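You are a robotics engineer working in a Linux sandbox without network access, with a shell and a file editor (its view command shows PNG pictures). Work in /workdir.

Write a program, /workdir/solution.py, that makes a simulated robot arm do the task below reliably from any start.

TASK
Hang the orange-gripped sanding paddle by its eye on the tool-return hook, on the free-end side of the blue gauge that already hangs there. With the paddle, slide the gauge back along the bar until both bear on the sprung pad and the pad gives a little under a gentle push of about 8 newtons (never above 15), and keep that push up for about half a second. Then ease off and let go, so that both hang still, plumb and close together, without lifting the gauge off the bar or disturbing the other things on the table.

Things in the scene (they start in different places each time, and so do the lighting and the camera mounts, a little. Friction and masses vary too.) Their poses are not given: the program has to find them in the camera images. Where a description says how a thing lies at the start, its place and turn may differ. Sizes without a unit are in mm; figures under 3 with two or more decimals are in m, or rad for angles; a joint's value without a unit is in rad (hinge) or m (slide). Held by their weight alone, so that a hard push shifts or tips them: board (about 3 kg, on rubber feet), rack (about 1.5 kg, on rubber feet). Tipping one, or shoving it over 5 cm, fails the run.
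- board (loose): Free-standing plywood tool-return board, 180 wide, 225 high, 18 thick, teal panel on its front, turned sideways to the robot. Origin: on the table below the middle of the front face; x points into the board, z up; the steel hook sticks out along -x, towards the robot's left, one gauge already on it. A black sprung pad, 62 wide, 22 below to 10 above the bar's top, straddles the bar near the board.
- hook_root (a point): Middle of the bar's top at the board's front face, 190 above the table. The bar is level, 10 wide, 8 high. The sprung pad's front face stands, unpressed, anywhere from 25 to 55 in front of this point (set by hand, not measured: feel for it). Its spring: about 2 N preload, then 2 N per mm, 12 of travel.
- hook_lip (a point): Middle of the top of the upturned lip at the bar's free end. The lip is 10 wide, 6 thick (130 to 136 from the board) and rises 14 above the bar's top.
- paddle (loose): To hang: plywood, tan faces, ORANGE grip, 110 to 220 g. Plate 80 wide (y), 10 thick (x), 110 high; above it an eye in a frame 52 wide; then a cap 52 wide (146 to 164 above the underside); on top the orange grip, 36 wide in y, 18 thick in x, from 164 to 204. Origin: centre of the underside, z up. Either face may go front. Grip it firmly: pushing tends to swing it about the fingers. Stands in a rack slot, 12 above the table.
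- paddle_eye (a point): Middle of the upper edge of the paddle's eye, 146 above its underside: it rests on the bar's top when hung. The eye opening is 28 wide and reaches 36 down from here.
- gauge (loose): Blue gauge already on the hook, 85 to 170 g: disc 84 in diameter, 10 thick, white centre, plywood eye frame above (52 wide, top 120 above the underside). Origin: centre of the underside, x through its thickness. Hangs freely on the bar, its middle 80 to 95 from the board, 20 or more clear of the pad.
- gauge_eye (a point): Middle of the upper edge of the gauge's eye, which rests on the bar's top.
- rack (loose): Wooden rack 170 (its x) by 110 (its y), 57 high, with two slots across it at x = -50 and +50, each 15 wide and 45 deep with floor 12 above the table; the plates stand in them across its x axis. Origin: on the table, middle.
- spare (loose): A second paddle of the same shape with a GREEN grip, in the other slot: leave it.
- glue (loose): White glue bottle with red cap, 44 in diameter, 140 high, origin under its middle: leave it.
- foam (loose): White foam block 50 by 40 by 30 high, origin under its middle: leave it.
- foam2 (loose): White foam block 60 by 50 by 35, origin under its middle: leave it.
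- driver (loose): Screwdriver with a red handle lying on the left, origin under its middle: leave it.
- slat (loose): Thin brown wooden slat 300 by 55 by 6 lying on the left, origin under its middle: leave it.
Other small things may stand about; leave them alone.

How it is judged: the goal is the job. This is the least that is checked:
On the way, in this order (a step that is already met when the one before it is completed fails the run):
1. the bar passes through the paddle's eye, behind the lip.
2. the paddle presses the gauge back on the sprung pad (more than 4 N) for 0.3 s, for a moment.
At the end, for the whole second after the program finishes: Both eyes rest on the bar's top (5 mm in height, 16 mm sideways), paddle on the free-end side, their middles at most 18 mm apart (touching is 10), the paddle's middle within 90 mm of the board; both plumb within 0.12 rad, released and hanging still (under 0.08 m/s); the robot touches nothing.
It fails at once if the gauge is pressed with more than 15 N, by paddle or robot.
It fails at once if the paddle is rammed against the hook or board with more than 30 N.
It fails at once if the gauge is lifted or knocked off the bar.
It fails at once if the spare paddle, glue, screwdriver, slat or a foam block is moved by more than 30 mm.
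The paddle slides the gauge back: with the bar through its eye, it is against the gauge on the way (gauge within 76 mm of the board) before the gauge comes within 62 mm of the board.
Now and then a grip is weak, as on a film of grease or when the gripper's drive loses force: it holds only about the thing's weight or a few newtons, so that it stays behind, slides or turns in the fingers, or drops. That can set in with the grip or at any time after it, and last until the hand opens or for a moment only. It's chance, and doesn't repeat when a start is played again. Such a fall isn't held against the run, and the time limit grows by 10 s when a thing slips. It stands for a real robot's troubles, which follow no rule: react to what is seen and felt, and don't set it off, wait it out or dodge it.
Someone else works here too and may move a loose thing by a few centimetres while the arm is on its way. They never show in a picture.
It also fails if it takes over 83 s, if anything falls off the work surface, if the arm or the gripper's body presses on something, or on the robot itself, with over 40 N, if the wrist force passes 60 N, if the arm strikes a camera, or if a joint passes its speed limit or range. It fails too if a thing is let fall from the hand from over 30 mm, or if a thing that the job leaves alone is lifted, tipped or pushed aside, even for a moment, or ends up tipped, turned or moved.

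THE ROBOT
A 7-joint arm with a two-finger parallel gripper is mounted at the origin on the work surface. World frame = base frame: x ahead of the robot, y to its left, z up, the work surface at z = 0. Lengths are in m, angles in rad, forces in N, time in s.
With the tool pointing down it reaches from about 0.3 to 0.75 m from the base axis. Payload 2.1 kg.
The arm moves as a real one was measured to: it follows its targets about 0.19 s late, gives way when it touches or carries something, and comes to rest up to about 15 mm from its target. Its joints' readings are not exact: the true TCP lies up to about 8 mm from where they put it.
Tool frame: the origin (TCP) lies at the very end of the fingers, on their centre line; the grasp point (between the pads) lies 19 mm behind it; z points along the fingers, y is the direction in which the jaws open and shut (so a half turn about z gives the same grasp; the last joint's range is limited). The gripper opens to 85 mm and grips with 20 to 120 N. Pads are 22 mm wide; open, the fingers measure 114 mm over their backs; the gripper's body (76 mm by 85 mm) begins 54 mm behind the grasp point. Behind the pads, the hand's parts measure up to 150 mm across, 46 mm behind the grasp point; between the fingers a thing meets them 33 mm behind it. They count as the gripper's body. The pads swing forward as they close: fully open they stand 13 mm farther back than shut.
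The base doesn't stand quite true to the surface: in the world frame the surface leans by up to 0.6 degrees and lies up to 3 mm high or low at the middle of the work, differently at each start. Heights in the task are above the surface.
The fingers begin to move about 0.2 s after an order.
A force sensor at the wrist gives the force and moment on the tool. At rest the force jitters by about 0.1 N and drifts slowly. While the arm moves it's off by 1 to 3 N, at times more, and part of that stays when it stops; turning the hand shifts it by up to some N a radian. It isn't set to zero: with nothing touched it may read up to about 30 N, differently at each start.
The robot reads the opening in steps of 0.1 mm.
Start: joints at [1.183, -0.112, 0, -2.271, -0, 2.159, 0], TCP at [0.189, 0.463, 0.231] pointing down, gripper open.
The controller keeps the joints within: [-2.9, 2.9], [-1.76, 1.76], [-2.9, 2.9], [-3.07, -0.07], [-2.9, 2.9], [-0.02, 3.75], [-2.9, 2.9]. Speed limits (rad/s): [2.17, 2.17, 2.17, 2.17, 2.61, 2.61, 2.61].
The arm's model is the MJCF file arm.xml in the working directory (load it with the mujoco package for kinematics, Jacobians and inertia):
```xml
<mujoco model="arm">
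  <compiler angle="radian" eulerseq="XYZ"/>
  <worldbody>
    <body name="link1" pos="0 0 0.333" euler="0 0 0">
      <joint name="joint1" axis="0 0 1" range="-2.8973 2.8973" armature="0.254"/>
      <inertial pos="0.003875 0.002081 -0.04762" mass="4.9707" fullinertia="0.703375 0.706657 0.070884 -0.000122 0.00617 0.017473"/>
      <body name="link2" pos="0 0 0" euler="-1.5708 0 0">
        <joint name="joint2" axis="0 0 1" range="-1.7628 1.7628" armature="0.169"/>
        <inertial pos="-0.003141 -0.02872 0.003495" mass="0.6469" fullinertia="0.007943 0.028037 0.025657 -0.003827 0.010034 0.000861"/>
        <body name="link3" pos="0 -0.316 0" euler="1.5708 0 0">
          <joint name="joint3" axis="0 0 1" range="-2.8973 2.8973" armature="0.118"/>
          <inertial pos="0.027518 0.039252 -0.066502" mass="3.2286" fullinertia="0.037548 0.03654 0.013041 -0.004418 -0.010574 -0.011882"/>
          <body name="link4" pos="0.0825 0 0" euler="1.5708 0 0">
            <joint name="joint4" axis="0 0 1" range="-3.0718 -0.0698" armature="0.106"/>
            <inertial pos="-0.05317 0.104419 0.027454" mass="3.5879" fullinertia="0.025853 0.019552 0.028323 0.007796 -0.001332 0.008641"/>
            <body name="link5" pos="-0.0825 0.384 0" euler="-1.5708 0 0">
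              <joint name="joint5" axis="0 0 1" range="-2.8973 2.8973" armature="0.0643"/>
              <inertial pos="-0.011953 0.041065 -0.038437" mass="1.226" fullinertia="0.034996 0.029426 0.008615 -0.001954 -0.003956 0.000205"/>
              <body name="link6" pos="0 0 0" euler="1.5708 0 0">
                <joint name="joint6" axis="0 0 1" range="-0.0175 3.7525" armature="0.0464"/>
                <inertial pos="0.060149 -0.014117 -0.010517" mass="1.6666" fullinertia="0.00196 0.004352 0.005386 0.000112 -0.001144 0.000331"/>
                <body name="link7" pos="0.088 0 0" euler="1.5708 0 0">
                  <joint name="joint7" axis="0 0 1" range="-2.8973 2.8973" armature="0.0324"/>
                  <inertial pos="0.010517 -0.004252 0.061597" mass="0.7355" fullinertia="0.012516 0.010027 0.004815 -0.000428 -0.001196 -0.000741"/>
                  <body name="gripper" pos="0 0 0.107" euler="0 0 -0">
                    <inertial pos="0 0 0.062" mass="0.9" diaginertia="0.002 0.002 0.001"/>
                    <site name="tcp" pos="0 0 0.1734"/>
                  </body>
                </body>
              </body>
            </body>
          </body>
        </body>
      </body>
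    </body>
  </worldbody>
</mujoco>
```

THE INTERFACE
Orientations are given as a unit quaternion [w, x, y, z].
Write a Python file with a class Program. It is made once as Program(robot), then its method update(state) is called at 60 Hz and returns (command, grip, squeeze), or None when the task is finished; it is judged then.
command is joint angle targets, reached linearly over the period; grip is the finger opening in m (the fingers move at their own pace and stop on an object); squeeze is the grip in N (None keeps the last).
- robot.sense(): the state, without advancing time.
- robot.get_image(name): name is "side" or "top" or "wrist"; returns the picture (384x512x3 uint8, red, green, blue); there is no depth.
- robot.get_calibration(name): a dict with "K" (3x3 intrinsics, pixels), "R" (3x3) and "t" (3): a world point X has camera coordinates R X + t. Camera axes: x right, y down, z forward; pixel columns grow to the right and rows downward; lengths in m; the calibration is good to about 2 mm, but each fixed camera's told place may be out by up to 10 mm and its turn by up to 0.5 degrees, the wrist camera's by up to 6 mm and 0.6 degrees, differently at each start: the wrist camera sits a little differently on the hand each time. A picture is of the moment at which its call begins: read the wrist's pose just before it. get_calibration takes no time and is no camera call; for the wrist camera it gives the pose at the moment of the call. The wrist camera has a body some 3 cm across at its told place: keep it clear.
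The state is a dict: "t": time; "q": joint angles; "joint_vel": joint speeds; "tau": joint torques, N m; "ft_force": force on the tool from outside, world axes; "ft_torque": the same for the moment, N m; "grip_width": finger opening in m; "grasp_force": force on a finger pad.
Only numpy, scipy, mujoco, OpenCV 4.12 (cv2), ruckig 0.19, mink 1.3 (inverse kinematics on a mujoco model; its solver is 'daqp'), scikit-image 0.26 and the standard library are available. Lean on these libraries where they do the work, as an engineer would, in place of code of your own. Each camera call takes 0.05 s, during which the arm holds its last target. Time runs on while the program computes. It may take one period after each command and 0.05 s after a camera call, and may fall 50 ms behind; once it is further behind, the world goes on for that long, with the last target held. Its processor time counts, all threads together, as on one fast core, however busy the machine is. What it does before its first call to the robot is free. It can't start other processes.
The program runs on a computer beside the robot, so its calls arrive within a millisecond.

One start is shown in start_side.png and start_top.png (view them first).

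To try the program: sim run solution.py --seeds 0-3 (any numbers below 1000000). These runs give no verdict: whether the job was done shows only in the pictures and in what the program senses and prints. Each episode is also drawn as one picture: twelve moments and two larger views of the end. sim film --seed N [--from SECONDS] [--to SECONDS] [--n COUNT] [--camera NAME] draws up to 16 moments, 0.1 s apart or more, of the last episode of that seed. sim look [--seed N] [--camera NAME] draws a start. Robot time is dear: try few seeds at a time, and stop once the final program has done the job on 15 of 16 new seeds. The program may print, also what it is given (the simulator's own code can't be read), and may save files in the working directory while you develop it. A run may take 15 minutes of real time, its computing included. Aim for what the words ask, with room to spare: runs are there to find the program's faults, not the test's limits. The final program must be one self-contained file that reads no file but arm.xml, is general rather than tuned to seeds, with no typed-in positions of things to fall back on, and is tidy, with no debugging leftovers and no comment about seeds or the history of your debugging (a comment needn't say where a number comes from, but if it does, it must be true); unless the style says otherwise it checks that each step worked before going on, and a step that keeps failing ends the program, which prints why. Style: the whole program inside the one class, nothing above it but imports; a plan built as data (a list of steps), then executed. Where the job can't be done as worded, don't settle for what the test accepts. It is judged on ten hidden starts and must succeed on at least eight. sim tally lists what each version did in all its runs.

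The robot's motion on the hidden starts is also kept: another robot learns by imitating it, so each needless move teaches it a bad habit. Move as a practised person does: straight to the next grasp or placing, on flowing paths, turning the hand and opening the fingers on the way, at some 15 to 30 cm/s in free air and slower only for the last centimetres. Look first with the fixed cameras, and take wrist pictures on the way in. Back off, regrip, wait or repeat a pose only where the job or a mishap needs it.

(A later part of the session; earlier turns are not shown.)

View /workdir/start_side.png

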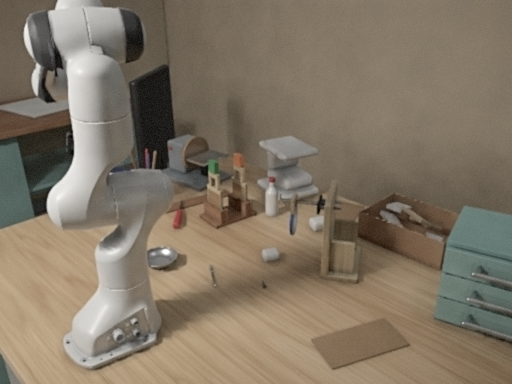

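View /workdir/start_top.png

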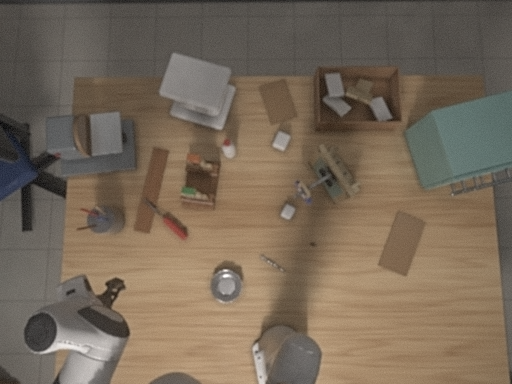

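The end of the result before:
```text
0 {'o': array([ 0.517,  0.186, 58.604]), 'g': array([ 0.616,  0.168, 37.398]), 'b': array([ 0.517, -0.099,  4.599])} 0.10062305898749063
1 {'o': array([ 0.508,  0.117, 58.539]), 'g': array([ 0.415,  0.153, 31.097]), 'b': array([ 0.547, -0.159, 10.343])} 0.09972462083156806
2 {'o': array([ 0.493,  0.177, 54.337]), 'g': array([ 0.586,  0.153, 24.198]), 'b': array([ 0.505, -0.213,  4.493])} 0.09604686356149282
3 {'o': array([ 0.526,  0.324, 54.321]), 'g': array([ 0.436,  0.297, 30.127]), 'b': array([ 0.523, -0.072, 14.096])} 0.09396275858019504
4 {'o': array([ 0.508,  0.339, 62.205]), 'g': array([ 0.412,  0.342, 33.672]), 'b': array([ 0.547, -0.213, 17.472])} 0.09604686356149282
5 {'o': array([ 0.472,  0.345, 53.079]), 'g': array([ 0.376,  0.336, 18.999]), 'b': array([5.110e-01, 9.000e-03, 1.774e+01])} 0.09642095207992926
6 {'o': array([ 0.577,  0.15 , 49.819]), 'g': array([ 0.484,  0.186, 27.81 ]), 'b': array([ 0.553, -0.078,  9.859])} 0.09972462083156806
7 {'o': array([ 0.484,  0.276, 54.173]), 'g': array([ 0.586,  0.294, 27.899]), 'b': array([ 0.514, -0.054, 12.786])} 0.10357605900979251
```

```bash
cd /workdir; time sim run dev/explore.py --seeds 0-3; ls data pics
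```

```text
seed 0: ran (17.23 s)
  peaks (forces smoothed over 0.04 s; joint_speed as a share of its limit): {'wrist_N': 3.64, 'joint_speed': 0.37}
  printed:
    {'o': array([ 0.526    ,  0.324    , 54.2171402]), 'g': array([ 0.436     ,  0.297     , 30.12851524]), 'b': array([ 0.523     , -0.072     , 14.09626865])}
seed 1: ran (16.97 s)
  peaks (forces smoothed over 0.04 s; joint_speed as a share of its limit): {'wrist_N': 5.73, 'joint_speed': 0.29}
  printed:
    {'o': array([ 0.493     ,  0.177     , 53.99743271]), 'g': array([ 0.586    ,  0.153    , 24.1636734]), 'b': array([ 0.505    , -0.213    ,  4.2508831])}
seed 2: ran (16.72 s)
  peaks (forces smoothed over 0.04 s; joint_speed as a share of its limit): {'wrist_N': 4.42, 'joint_speed': 0.3}
  printed:
    {'o': array([ 0.508     ,  0.117     , 58.37818527]), 'g': array([ 0.415     ,  0.153     , 30.90956116]), 'b': array([ 0.547     , -0.159     , 10.34970474])}
seed 3: ran (16.8 s)
  peaks (forces smoothed over 0.04 s; joint_speed as a share of its limit): {'wrist_N': 5.77, 'joint_speed': 0.33}
  printed:
    {'o': array([ 0.517     ,  0.186     , 58.68591309]), 'g': array([ 0.616     ,  0.168     , 37.43196106]), 'b': array([ 0.673     , -0.054     ,  4.63422966])}
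seed 0 drawn, picture: /workdir/pics/film_12_0.png
seed 1 drawn, picture: /workdir/pics/film_12_1.png
seed 2 drawn, picture: /workdir/pics/film_12_2.png
seed 3 drawn, picture: /workdir/pics/film_12_3.png
4 run
data:
ex_5611.pkl
ex_6918.pkl
ex_7634.pkl
ex_9469.pkl
snap0.pkl
snap1.pkl
snap2.pkl
snap3.pkl
snap4.pkl
snap5.pkl
snap6.pkl
snap7.pkl

pics:
c.png
film_12_0.png
film_12_1.png
film_12_2.png
film_12_3.png
look_1.png
look_2.png
look_3.png
look_4.png
m_s.png
m_t.png

real	0m31.343s
user	0m0.044s
sys	0m0.004s
```

```bash
cd /workdir; cat > dev/v.py <<'E'
import pickle,cv2,numpy as np,sys
for f in sys.argv[1:]:
    log,pics=pickle.load(open(f'data/ex_{f}.pkl','rb'))
    W=[p['im'] for p in pics if p['cam']=='wrist']
    cv2.imwrite(f'pics/w_{f}.png',np.vstack([np.hstack(W[i:i+3]) for i in range(0,9,3)])[...,::-1])
E
python dev/v.py 5611 6918 7634 9469; python -c "import matplotlib; print(matplotlib.__version__)"
```

View /workdir/pics/w_5611.png

View /workdir/pics/w_6918.png

View /workdir/pics/w_9469.png

View /workdir/pics/film_12_0.png

```text
Traceback (most recent call last):
  File "<string>", line 1, in <module>
    import matplotlib; print(matplotlib.__version__)
    ^^^^^^^^^^^^^^^^^
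ModuleNotFoundError: No module named 'matplotlib'
```

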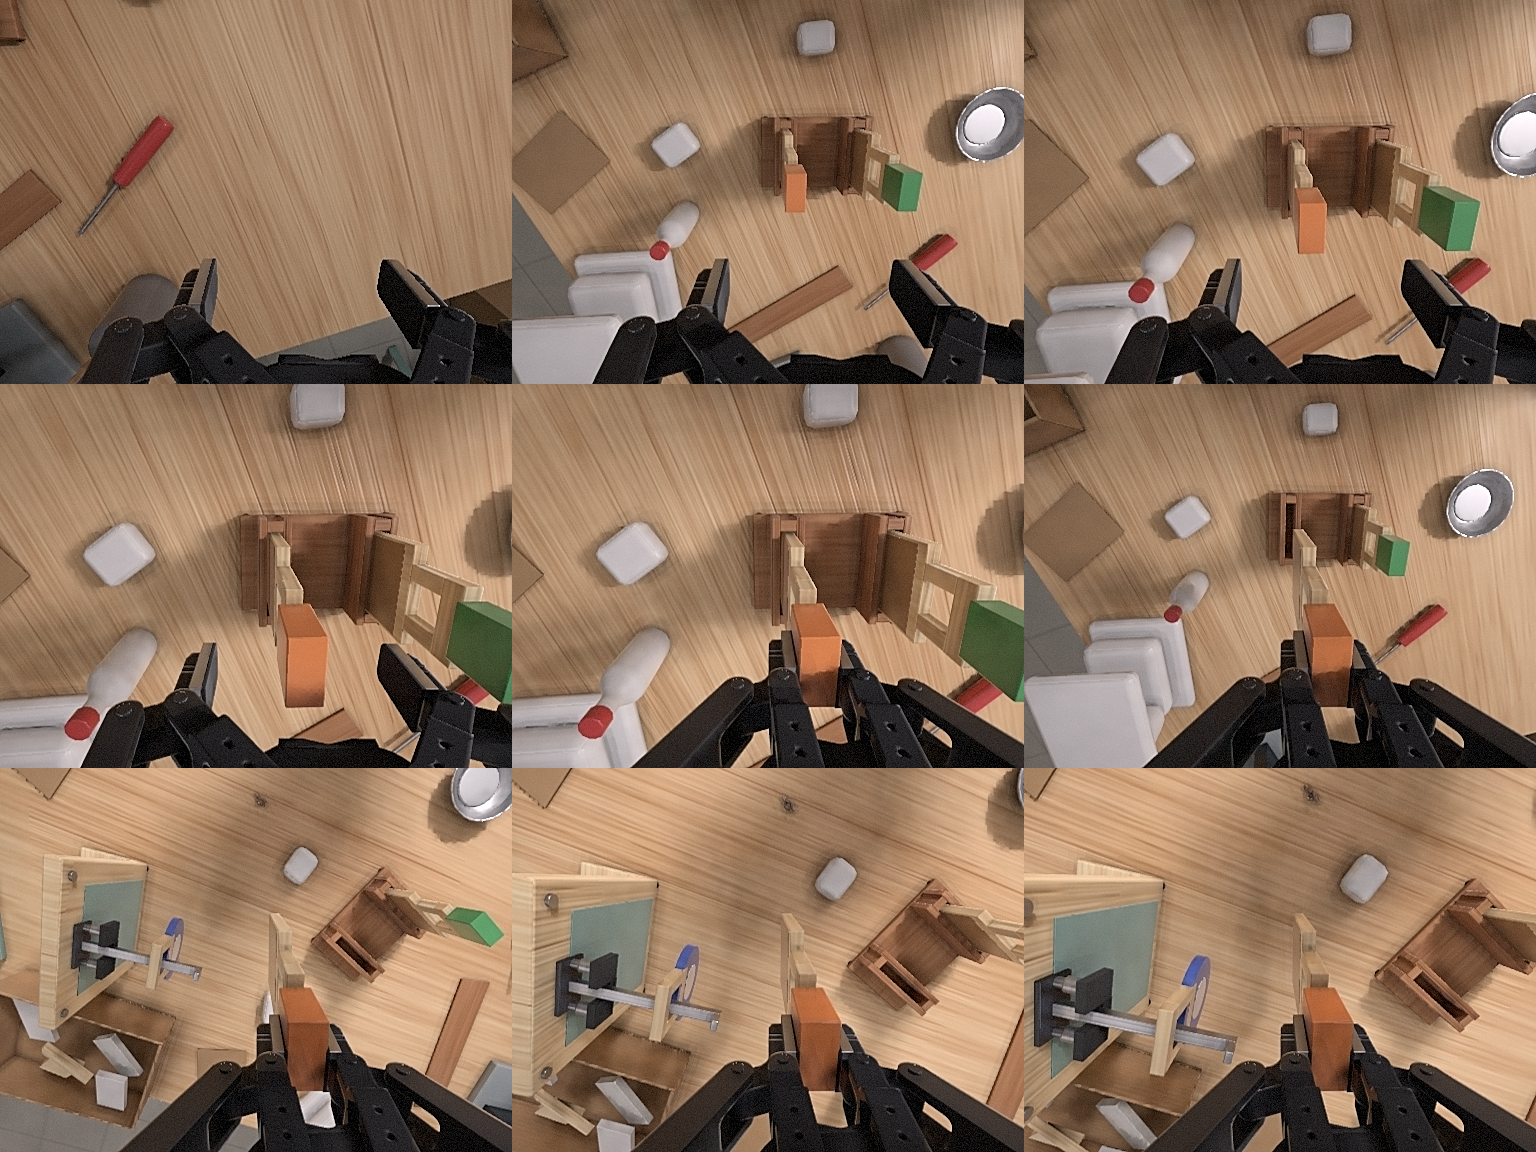

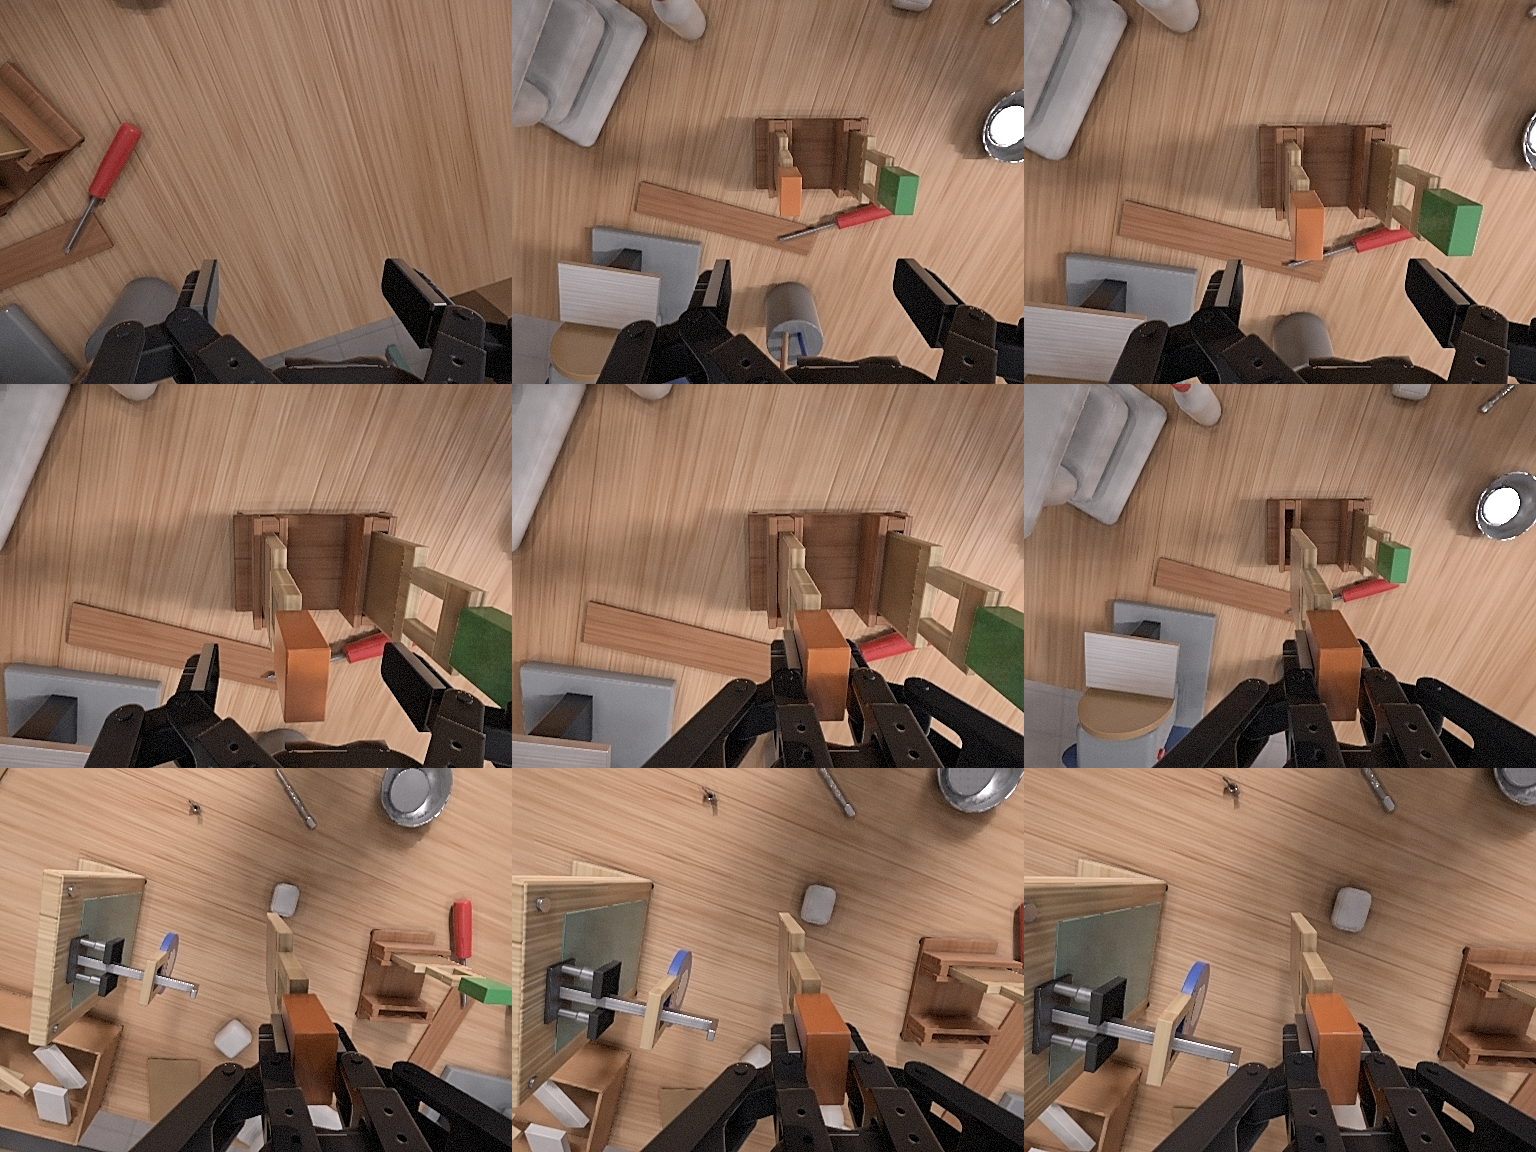

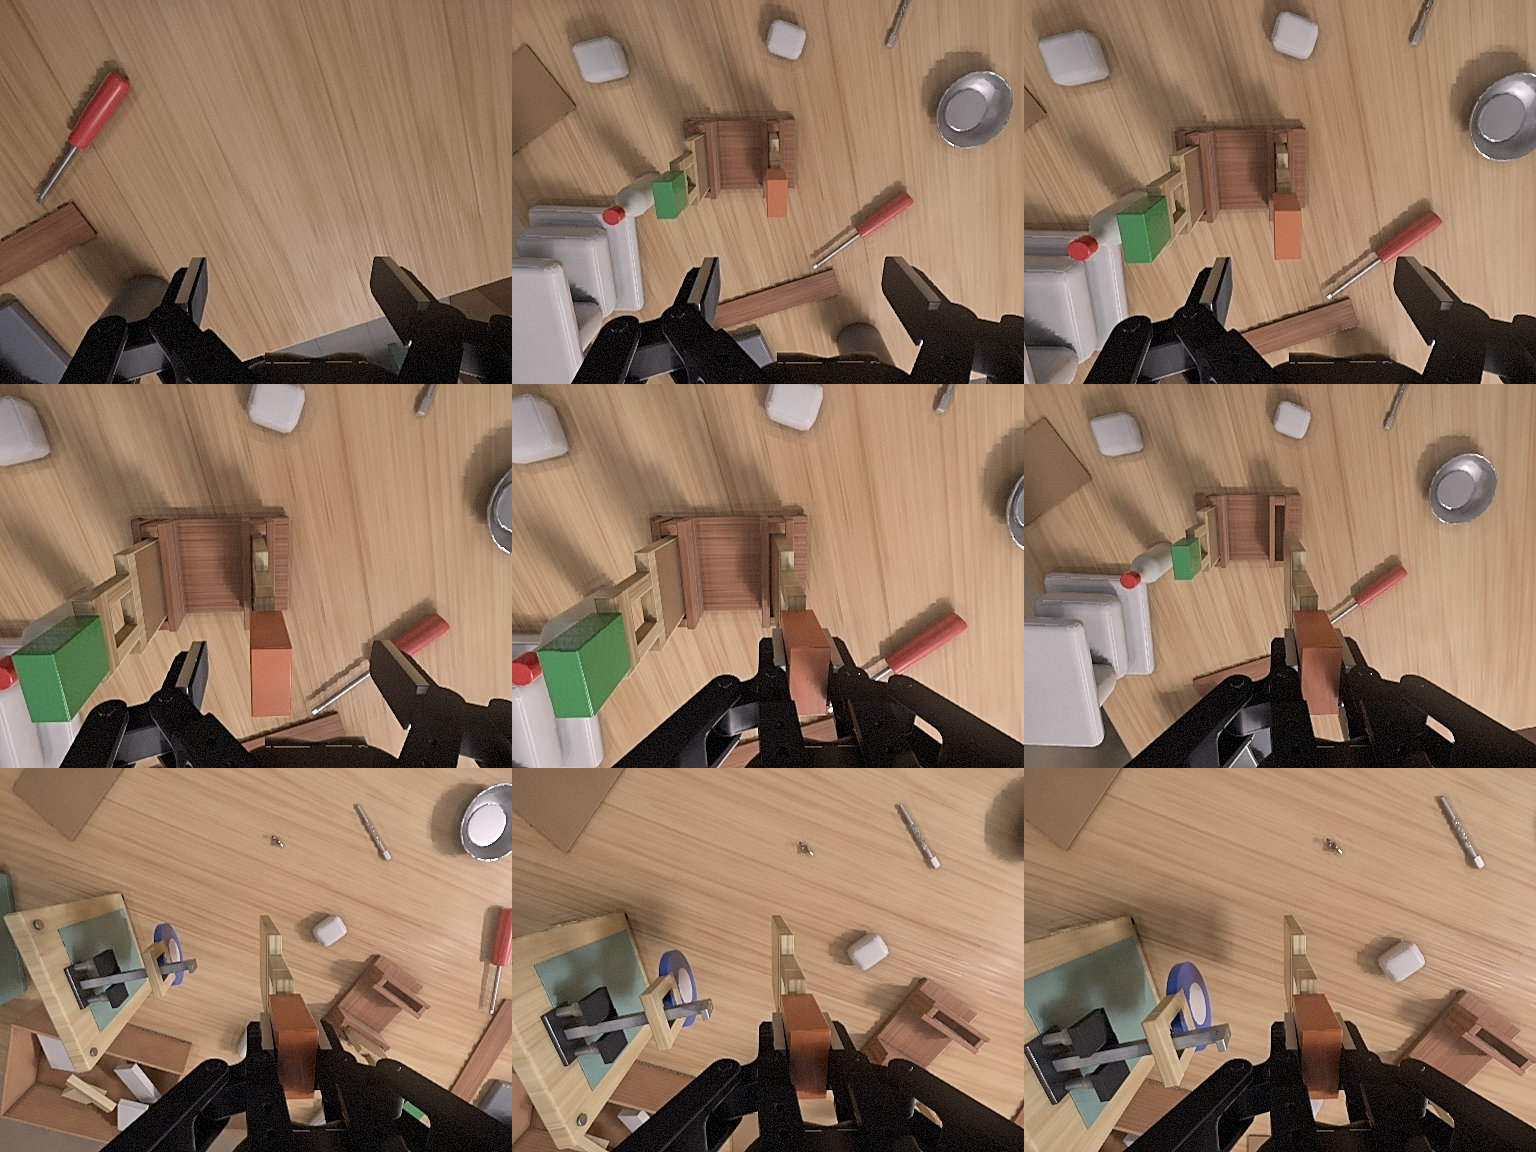

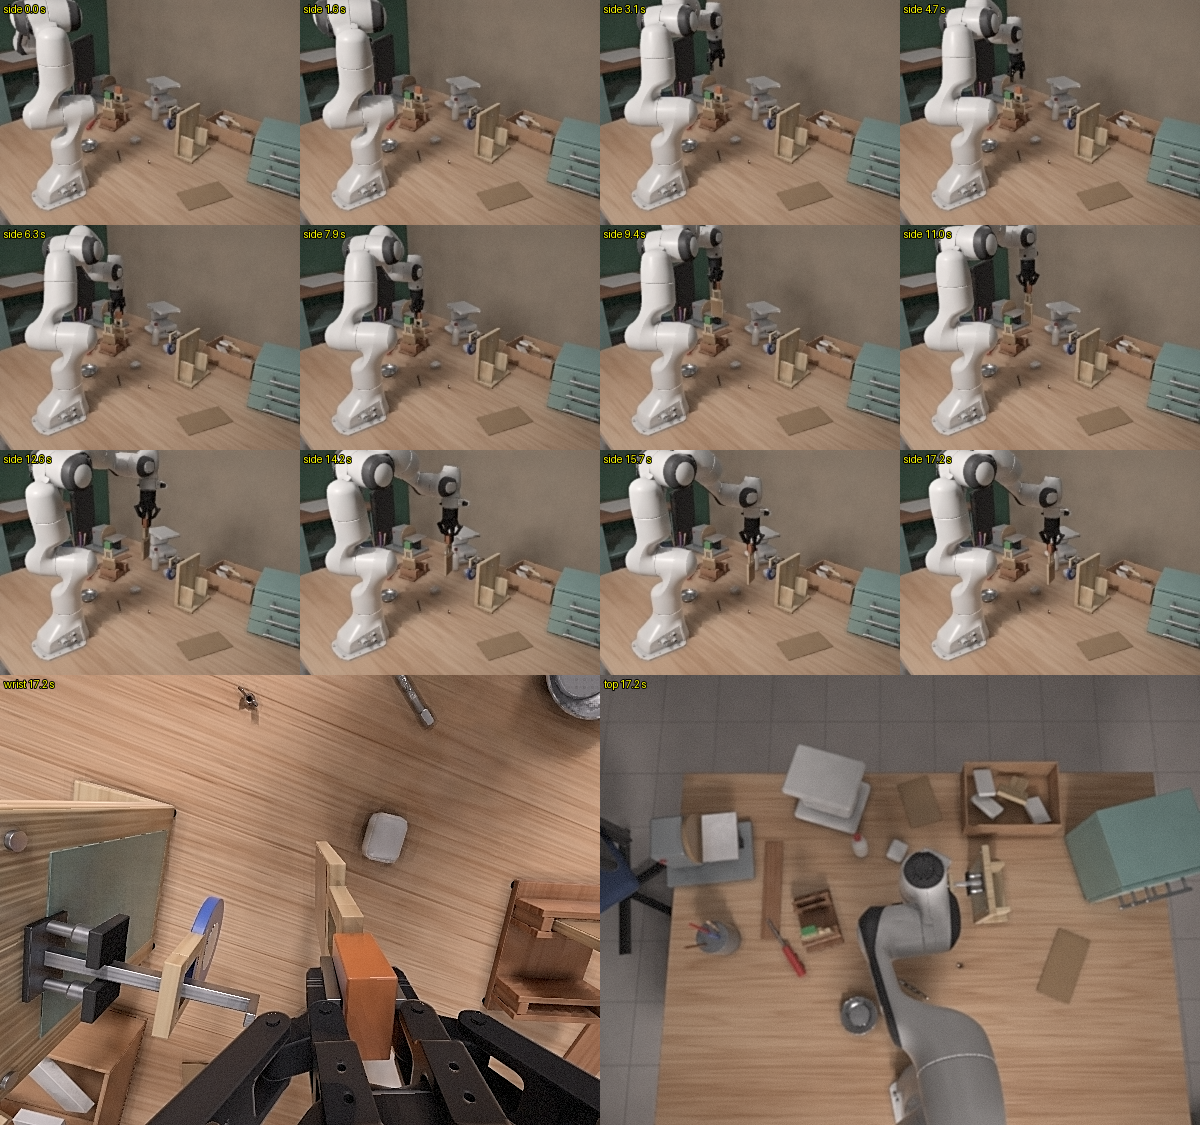

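```bash
cd /workdir; cat > dev/plot.py <<'E'
import cv2,numpy as np
def plot(t,series,path,W=1500,H=200):
    out=[]
    for name,Y in series:
        Y=np.array(Y,float); Y=Y.reshape(len(t),-1); im=np.full((H,W,3),255,np.uint8); lo,hi=np.nanmin(Y),np.nanmax(Y); hi+=1e-9
        X=lambda x:60+(x-t[0])/(t[-1]-t[0])*(W-70); Yy=lambda y:H-15-(y-lo)/(hi-lo)*(H-30)
        step=10**np.floor(np.log10((hi-lo)/2)); step*= 2 if (hi-lo)/step>10 else 1
        for g in np.arange(np.ceil(lo/step)*step,hi,step):
            cv2.line(im,(60,int(Yy(g))),(W,int(Yy(g))),(225,)*3); cv2.putText(im,'%.4g'%round(g,6),(2,int(Yy(g))+4),0,.38,(0,0,0))
        for g in np.arange(np.ceil(t[0]),t[-1],1):
            cv2.line(im,(int(X(g)),0),(int(X(g)),H),(225,)*3); cv2.putText(im,'%d'%g,(int(X(g)),H-2),0,.38,(0,0,0))
        for k in range(Y.shape[1]):
            cv2.polylines(im,[np.stack([X(np.array(t)),Yy(np.nan_to_num(Y[:,k]))],1).astype(np.int32)],False,[(0,0,255),(0,160,0),(255,0,0),(0,150,200),(200,0,200),(200,200,0),(0,0,0)][k%7],1,cv2.LINE_AA)
        cv2.putText(im,name,(70,14),0,.5,(0,0,0)); out.append(im)
    cv2.imwrite(path,np.vstack(out))
E
cat > dev/dyn.py <<'E'
import pickle,sys,numpy as np
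sys.path.insert(0,'dev'); from plot import plot
for f in ['5611','6918']:
    log,pics=pickle.load(open(f'data/ex_{f}.pkl','rb'))
    A=lambda k:np.array([l[k] for l in log]); t=A('t'); P=A('T')[:,:3,3]; ref=A('ref')
    dl=lambda Y:np.stack([np.interp(t-.19,t,y) for y in Y.T],1)
    plot(t,[('pos',P),('err vs delayed mm',1e3*(P-dl(ref[:,:3]))),('q err mrad',1e3*(A('q')-dl(A('cmd')))),('F',A('ft_force')-A('ft_force')[0]),('M',A('ft_torque')-A('ft_torque')[0]),('w',A('grip_width')*1e3),('gf',A('grasp_force'))],f'pics/d_{f}.png')
    print(A('grip_width')[-1],A('grasp_force')[-1])
    p=pics[2]; Tc=np.eye(4); Tc[:3,:3]=p['c']['R'];Tc[:3,3]=p['c']['t']; print(np.linalg.inv(Tc@p['T']).round(5))
import cv2
L=[]
for f in ['5611','6918','9469','7634']:
    log,pics=pickle.load(open(f'data/ex_{f}.pkl','rb'))
    p=[p for p in pics if p['tag']=='b1'][0]; L.append(cv2.resize(p['im'][90:350,:260],None,fx=3.5,fy=3.5,interpolation=cv2.INTER_CUBIC))
cv2.imwrite('pics/z.png',np.vstack([np.hstack(L[:2]),np.hstack(L[2:])])[...,::-1])
E
python dev/dyn.py
```

View /workdir/pics/d_5611.png

View /workdir/pics/z.png

```text
0.016896 97.4069094657898
[[ 1.8000e-04  9.4747e-01  3.1984e-01 -8.2620e-02]
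 [-1.0000e+00  3.6000e-04 -5.1000e-04  2.1780e-02]
 [-5.9000e-04 -3.1984e-01  9.4747e-01 -1.4313e-01]
 [ 0.0000e+00  0.0000e+00  0.0000e+00  1.0000e+00]]
0.016896 96.64443612098694
[[ 1.4000e-04  9.4750e-01  3.1976e-01 -8.2620e-02]
 [-1.0000e+00  3.1000e-04 -4.8000e-04  2.1810e-02]
 [-5.5000e-04 -3.1976e-01  9.4750e-01 -1.4310e-01]
 [ 0.0000e+00  0.0000e+00  0.0000e+00  1.0000e+00]]
```

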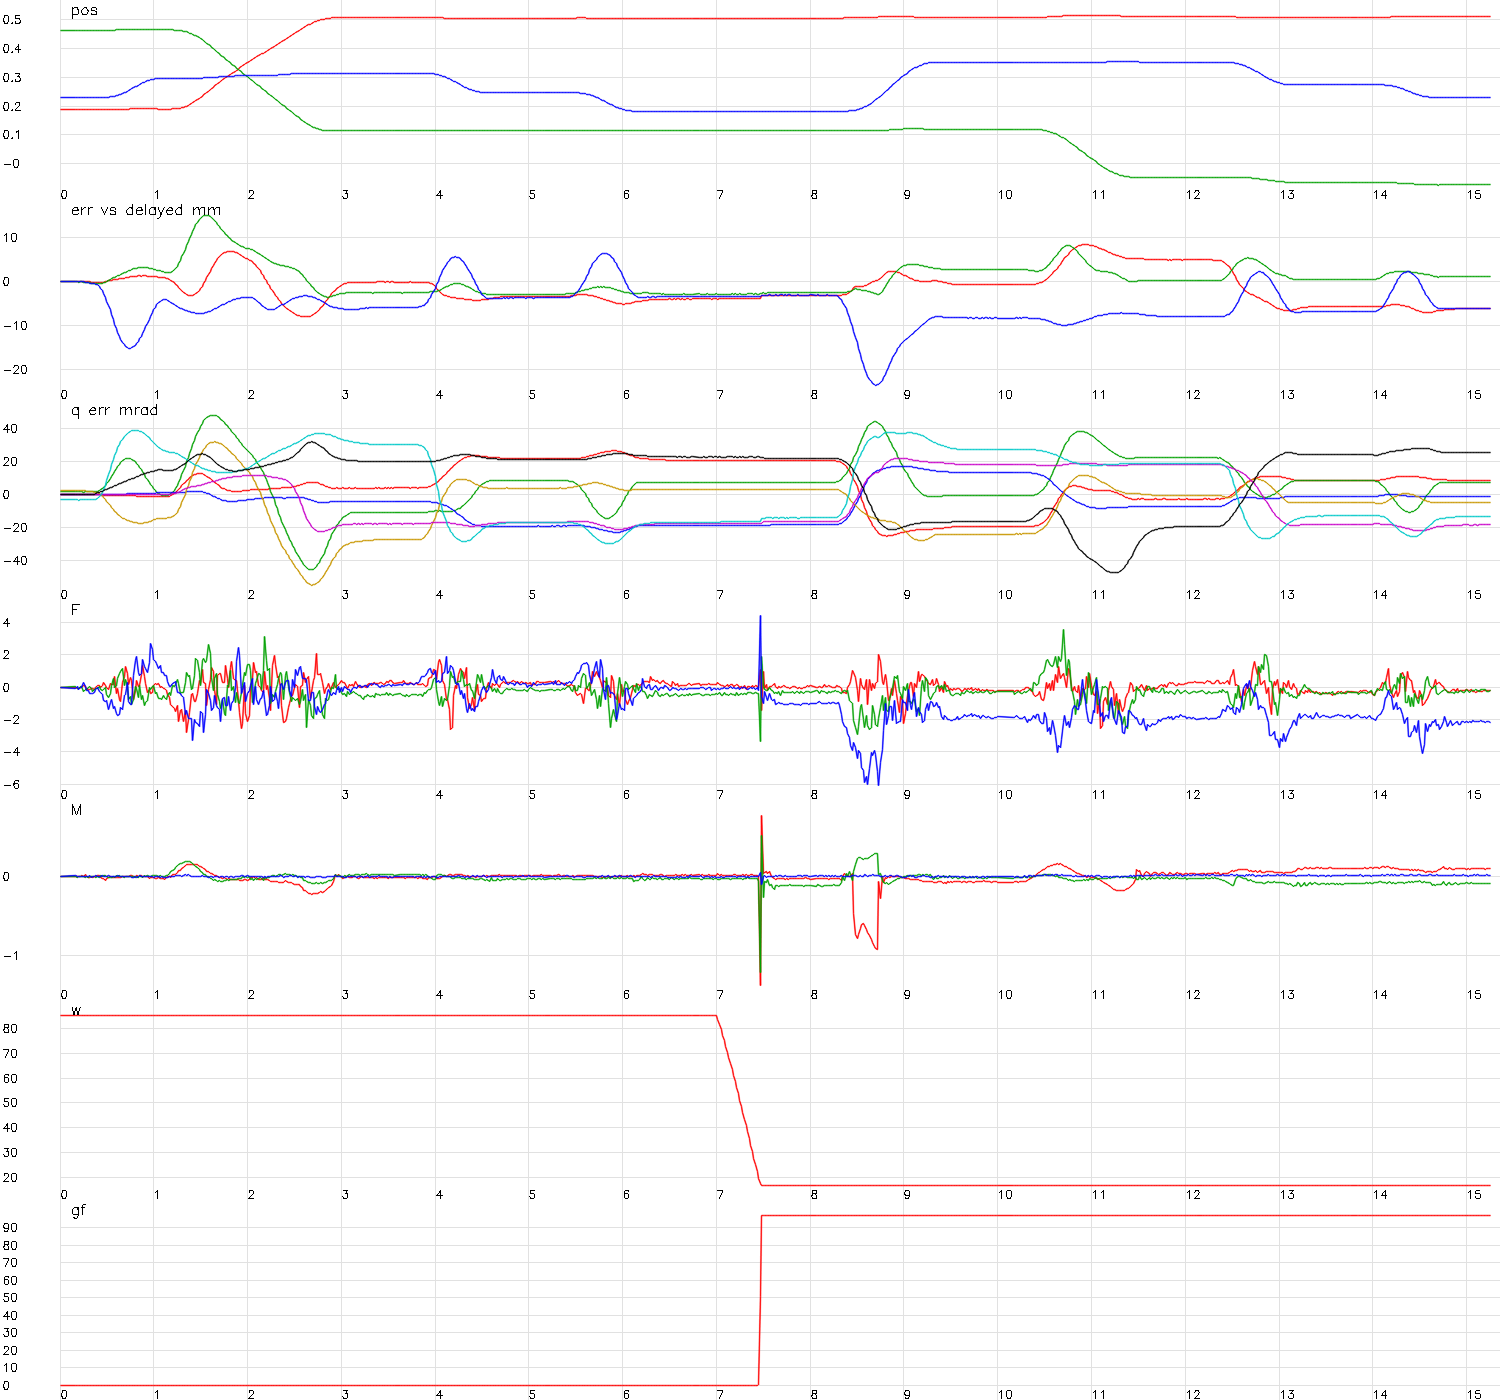

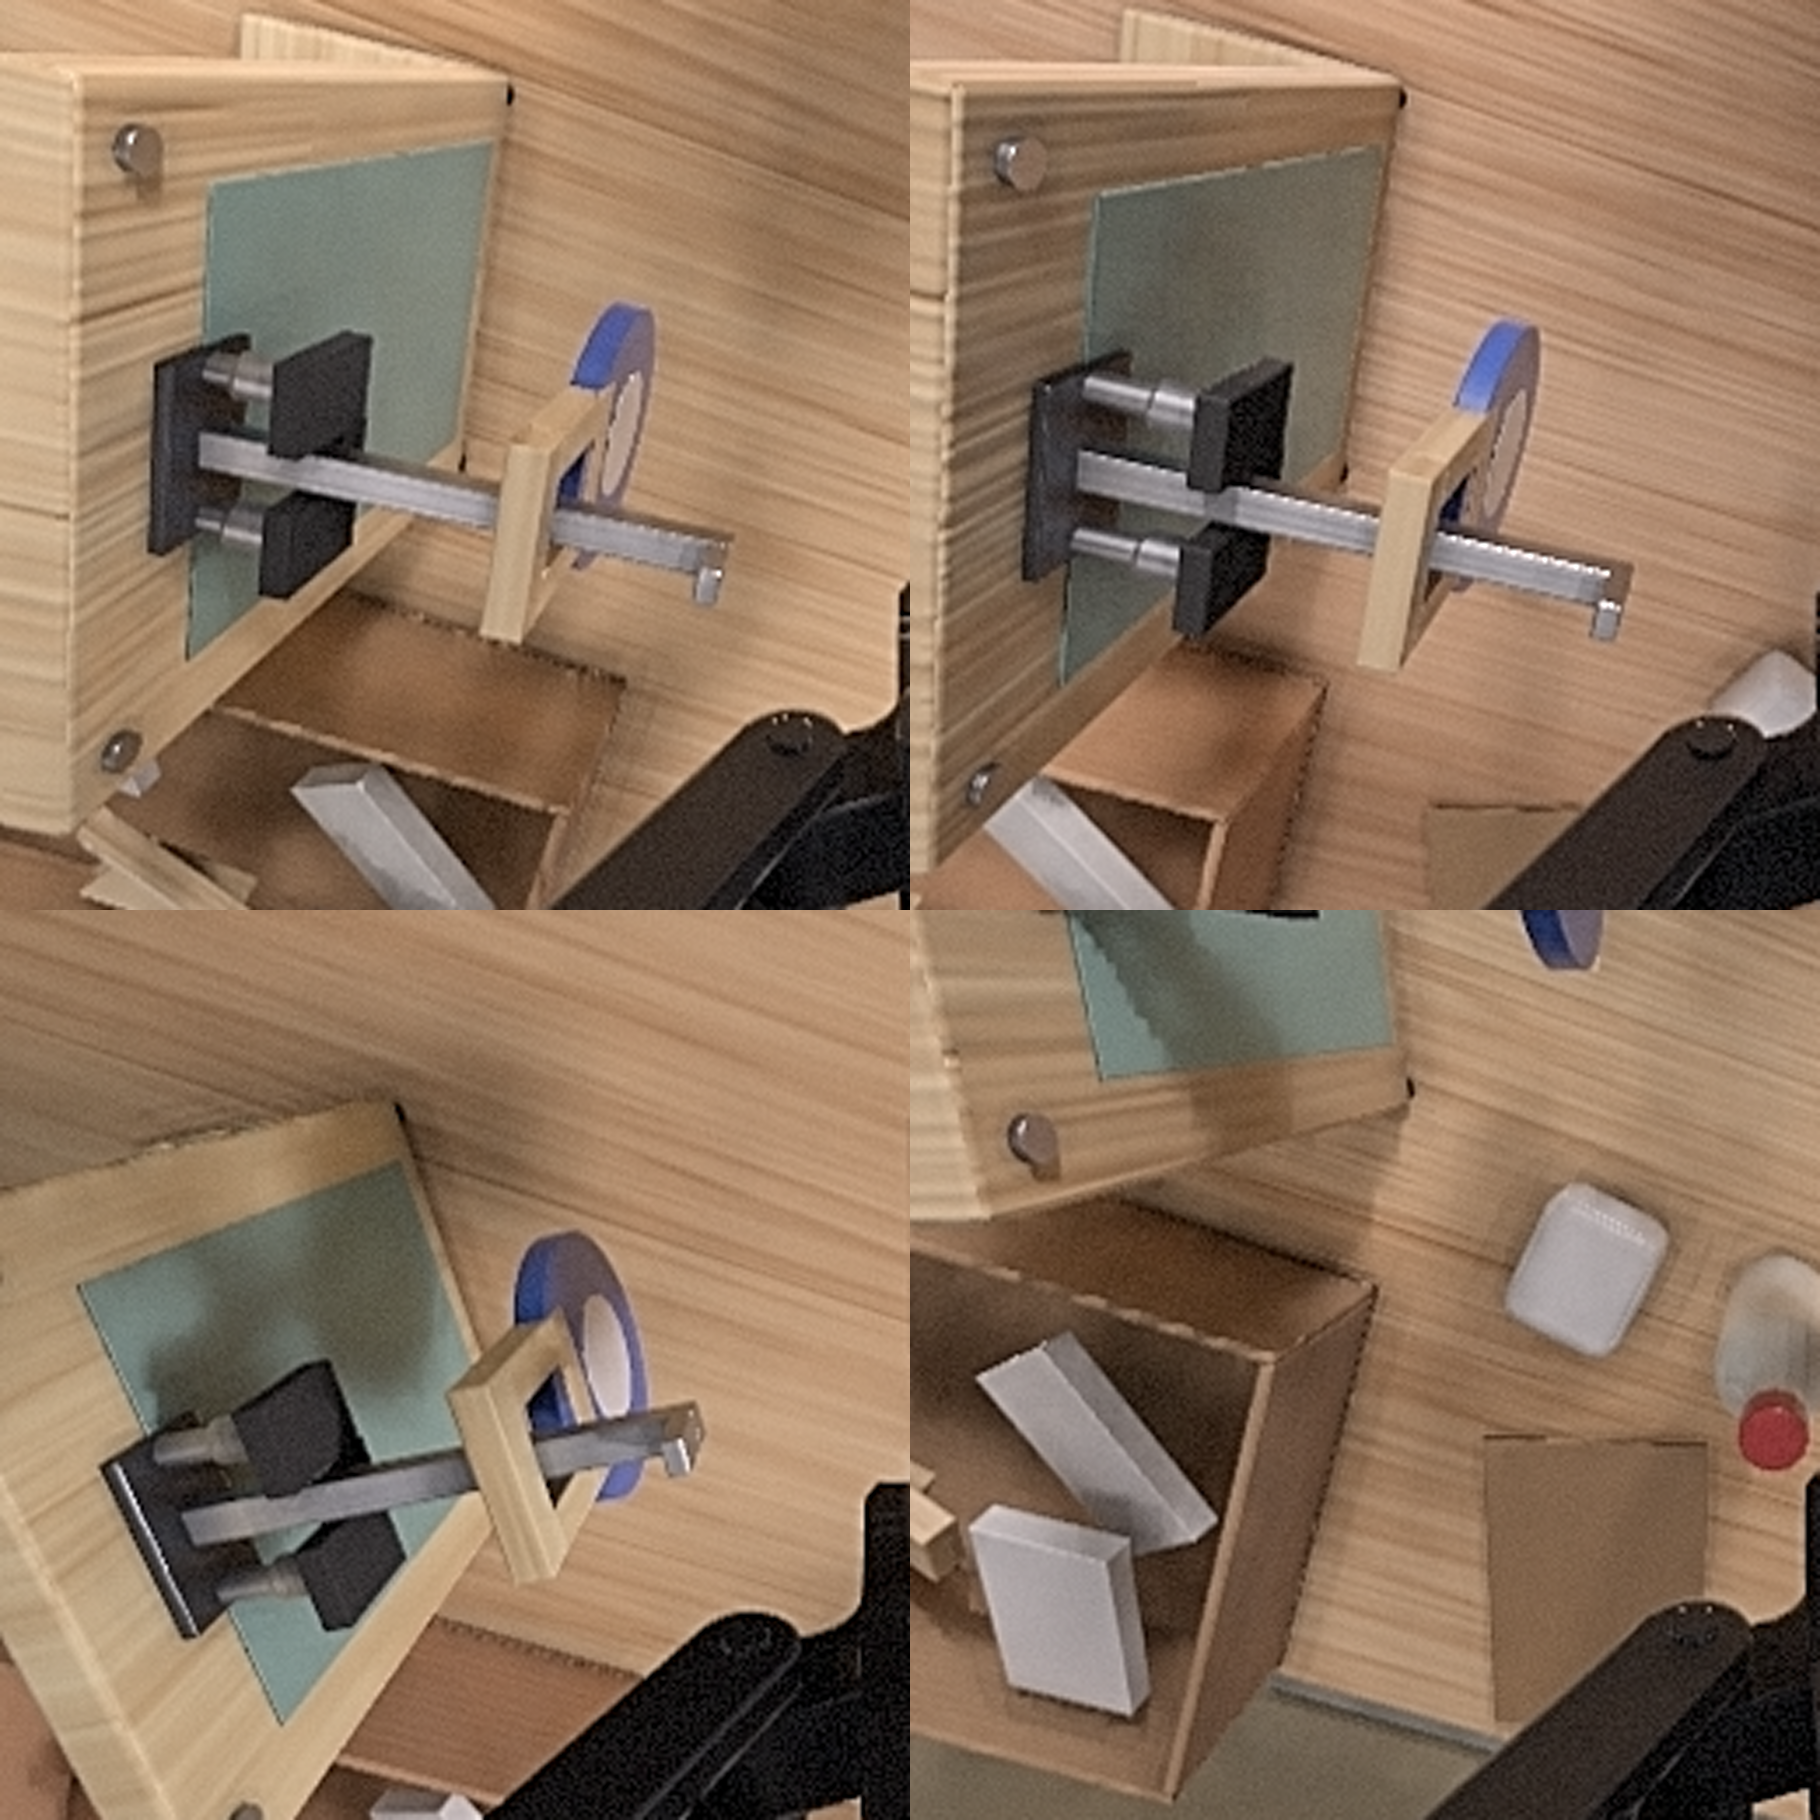

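```bash
cd /workdir; cat > dev/ident.py <<'E'
import pickle,sys,numpy as np,mujoco
from scipy.signal import savgol_filter as sg
m=mujoco.MjModel.from_xml_path('arm.xml'); d=mujoco.MjData(m)
np.set_printoptions(precision=2,suppress=True,linewidth=160)
D=[]
for f in ['5611','6918','9469','7634']:
    log,pics=pickle.load(open(f'data/ex_{f}.pkl','rb'))
    A=lambda k:np.array([l[k] for l in log]); t=A('t'); tt=np.arange(t[0],t[-1],1/60)
    I=lambda Y,x=tt:np.stack([np.interp(x,t,y) for y in Y.T],1)
    q=I(A('q')); v=sg(q,7,3,deriv=1,delta=1/60,axis=0); a=sg(q,9,3,deriv=2,delta=1/60,axis=0)
    Js=[];T=[]
    for i in range(len(tt)):
        d.qpos[:]=q[i]; d.qvel[:]=0; mujoco.mj_forward(m,d); M=np.zeros((7,7)); 
        for k in range(7): mujoco.mj_mulM(m,d,M[k],np.eye(7)[k])
        J=np.zeros((6,7)); mujoco.mj_jacBody(m,d,J[:3],J[3:],m.body('gripper').id); Js.append(J); T.append(M@a[i])
    D.append((tt,t,A('cmd'),q,v,np.array(Js),np.array(T)))
for delay in [0,.017,.033,.05,.067,.083,.1,.12]:
    X=[];Y=[];JJ=[]
    for tt,t,cmd,q,v,J,T in D:
        e=np.stack([np.interp(tt-delay,t,y) for y in cmd.T],1)-q
        for i in range(len(tt)):
            if 7<tt[i]<9.5: continue
            for j in range(7):
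                if abs(v[i,j])<.02: continue
                x=np.zeros(25); x[j]=e[i,j]; x[7+j]=-v[i,j]; x[14+j]=-np.sign(v[i,j])
                Je=J[i]@e[i]; Jv=J[i]@v[i]; x[21]=J[i,:3,j]@Je[:3]; x[22]=J[i,3:,j]@Je[3:]; x[23]=-J[i,:3,j]@Jv[:3]; x[24]=-J[i,3:,j]@Jv[3:]
                X.append(x);Y.append(T[i,j])
    X=np.array(X);Y=np.array(Y); w=np.linalg.lstsq(X,Y,rcond=None)[0]
    print(delay,np.std(X@w-Y).round(3),np.std(Y).round(3),w[:7],w[7:14],w[14:21],w[21:])
E
python dev/ident.py
```

```text
0 0.422 0.862 [32.42 14.68 28.29 -2.32  7.65  5.97  1.22] [ 7.72  2.95  6.56 -0.09  2.13  1.09  0.33] [0.66 0.43 0.38 0.13 0.12 0.1  0.03] [158.58   0.59  23.43   0.  ]
0.017 0.431 0.862 [36.9  14.35 32.22 -2.92  9.67  7.24  1.12] [ 7.75  2.89  6.55 -0.01  2.3   1.22  0.3 ] [0.74 0.42 0.42 0.1  0.16 0.14 0.04] [174.5    1.14  23.93   0.09]
0.033 0.448 0.862 [41.   13.66 35.89 -3.71 11.99  8.84  1.02] [7.62 2.8  6.38 0.04 2.45 1.38 0.28] [0.82 0.4  0.45 0.07 0.2  0.18 0.04] [190.66   1.98  24.16   0.21]
0.05 0.475 0.862 [44.69 12.48 39.47 -4.88 14.74 11.07  1.13] [7.24 2.67 5.97 0.02 2.55 1.58 0.29] [0.89 0.36 0.49 0.02 0.26 0.25 0.05] [208.22   3.28  23.98   0.39]
0.067 0.512 0.862 [46.87 10.91 42.35 -6.49 17.33 13.87  1.81] [ 6.55  2.53  5.3  -0.08  2.51  1.8   0.36] [ 0.93  0.31  0.52 -0.03  0.32  0.34  0.08] [224.47   5.01  23.14   0.59]
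0.083 0.556 0.862 [46.65  9.41 44.13 -8.47 18.87 16.72  2.61] [ 5.62  2.45  4.44 -0.28  2.27  1.95  0.43] [ 0.93  0.26  0.54 -0.08  0.37  0.43  0.12] [236.12   6.72  21.57   0.74]
0.1 0.608 0.862 [ 43.11   8.51  44.89 -11.02  18.58  19.14   2.01] [ 4.38  2.48  3.33 -0.6   1.79  1.96  0.32] [ 0.88  0.19  0.55 -0.12  0.38  0.5   0.11] [241.24   7.97  18.98   0.78]
0.12 0.67 0.862 [ 34.41   8.75  44.02 -14.24  15.89  19.82  -0.53] [ 2.85  2.66  1.9  -1.04  1.07  1.68  0.06] [ 0.73  0.12  0.53 -0.14  0.34  0.52  0.07] [233.32   8.47  14.78   0.68]
```

```bash
cd /workdir; cat > dev/armsim.py <<'E'
import numpy as np,mujoco
class Arm:
    def __init__(s,p,q):
        s.m=mujoco.MjModel.from_xml_path('arm.xml'); m=s.m; m.opt.gravity[:]=0; m.opt.timestep=1/240; m.opt.integrator=3
        s.p=p; m.dof_damping[:]=p[7:14]; m.dof_frictionloss[:]=p[14:21]; m.dof_solimp[:,:2]=.999; m.dof_solref[:,0]=.01
        s.d=mujoco.MjData(m); s.d.qpos[:]=q; mujoco.mj_forward(m,s.d); s.J=np.zeros((6,7)); s.b=m.body('gripper').id
        s.Kx=np.repeat(p[21:23],3); s.Dx=np.repeat(p[23:25],3)
    def step(s,u,ext=None):
        d=s.d; J=s.J; mujoco.mj_jacBody(s.m,d,J[:3],J[3:],s.b); e=u-d.qpos
        d.qfrc_applied[:]=s.p[:7]*e+J.T@(s.Kx*(J@e)-s.Dx*(J@d.qvel))
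        if ext is not None: d.qfrc_applied[:]+=ext
        mujoco.mj_step(s.m,d)
E
cat > dev/ident2.py <<'E'
import pickle,sys,numpy as np
sys.path.insert(0,'dev'); from armsim import Arm
from scipy.optimize import least_squares
from multiprocessing import Pool
np.set_printoptions(precision=3,suppress=True,linewidth=160)
L=[]
for f in ['5611','6918']:
    log,pics=pickle.load(open(f'data/ex_{f}.pkl','rb')); A=lambda k:np.array([l[k] for l in log]); L.append((A('t'),A('cmd'),A('q')))
def res(x):
    p=np.exp(x); R=[]
    for t,c,q in L:
        tt=np.arange(t[0],7,1/240); u=np.stack([np.interp(tt-p[25],t,y) for y in c.T],1); a=Arm(p,q[0]); Q=[]
        for ui in u: Q.append(a.d.qpos.copy()); a.step(ui)
        R.append((np.array(Q)[::8]-np.stack([np.interp(tt[::8],t,y) for y in q.T],1)).ravel()*1e3)
    return np.r_[np.concatenate(R),3*(x-x0)]
x0=np.log([40,30,50,25,35,25,10,8,6,8,5,6,4,2,1,1,1,1,.6,.6,.3,400,10,37,1,.05])
with Pool(4) as P:
    def jac(x):
        r=P.map(res,[x]+[x+.03*e for e in np.eye(26)]); return (np.array(r[1:])-r[0]).T/.03
    o=least_squares(res,x0,jac,max_nfev=20)
p=np.exp(o.x); print(np.std(o.fun),p[:7],p[7:14],p[14:21],p[21:],sep='\n'); np.save('data/armp.npy',p)
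E
OMP_NUM_THREADS=1 python dev/ident2.py
```

```text
2.4542986932884707
[43.107 32.243 44.506  8.836 51.575 23.397  9.161]
[7.088 5.102 6.219 3.622 6.644 2.305 1.367]
[0.896 0.929 0.814 0.466 0.948 0.812 0.373]
[297.532  17.669  27.196   2.423   0.068]
```

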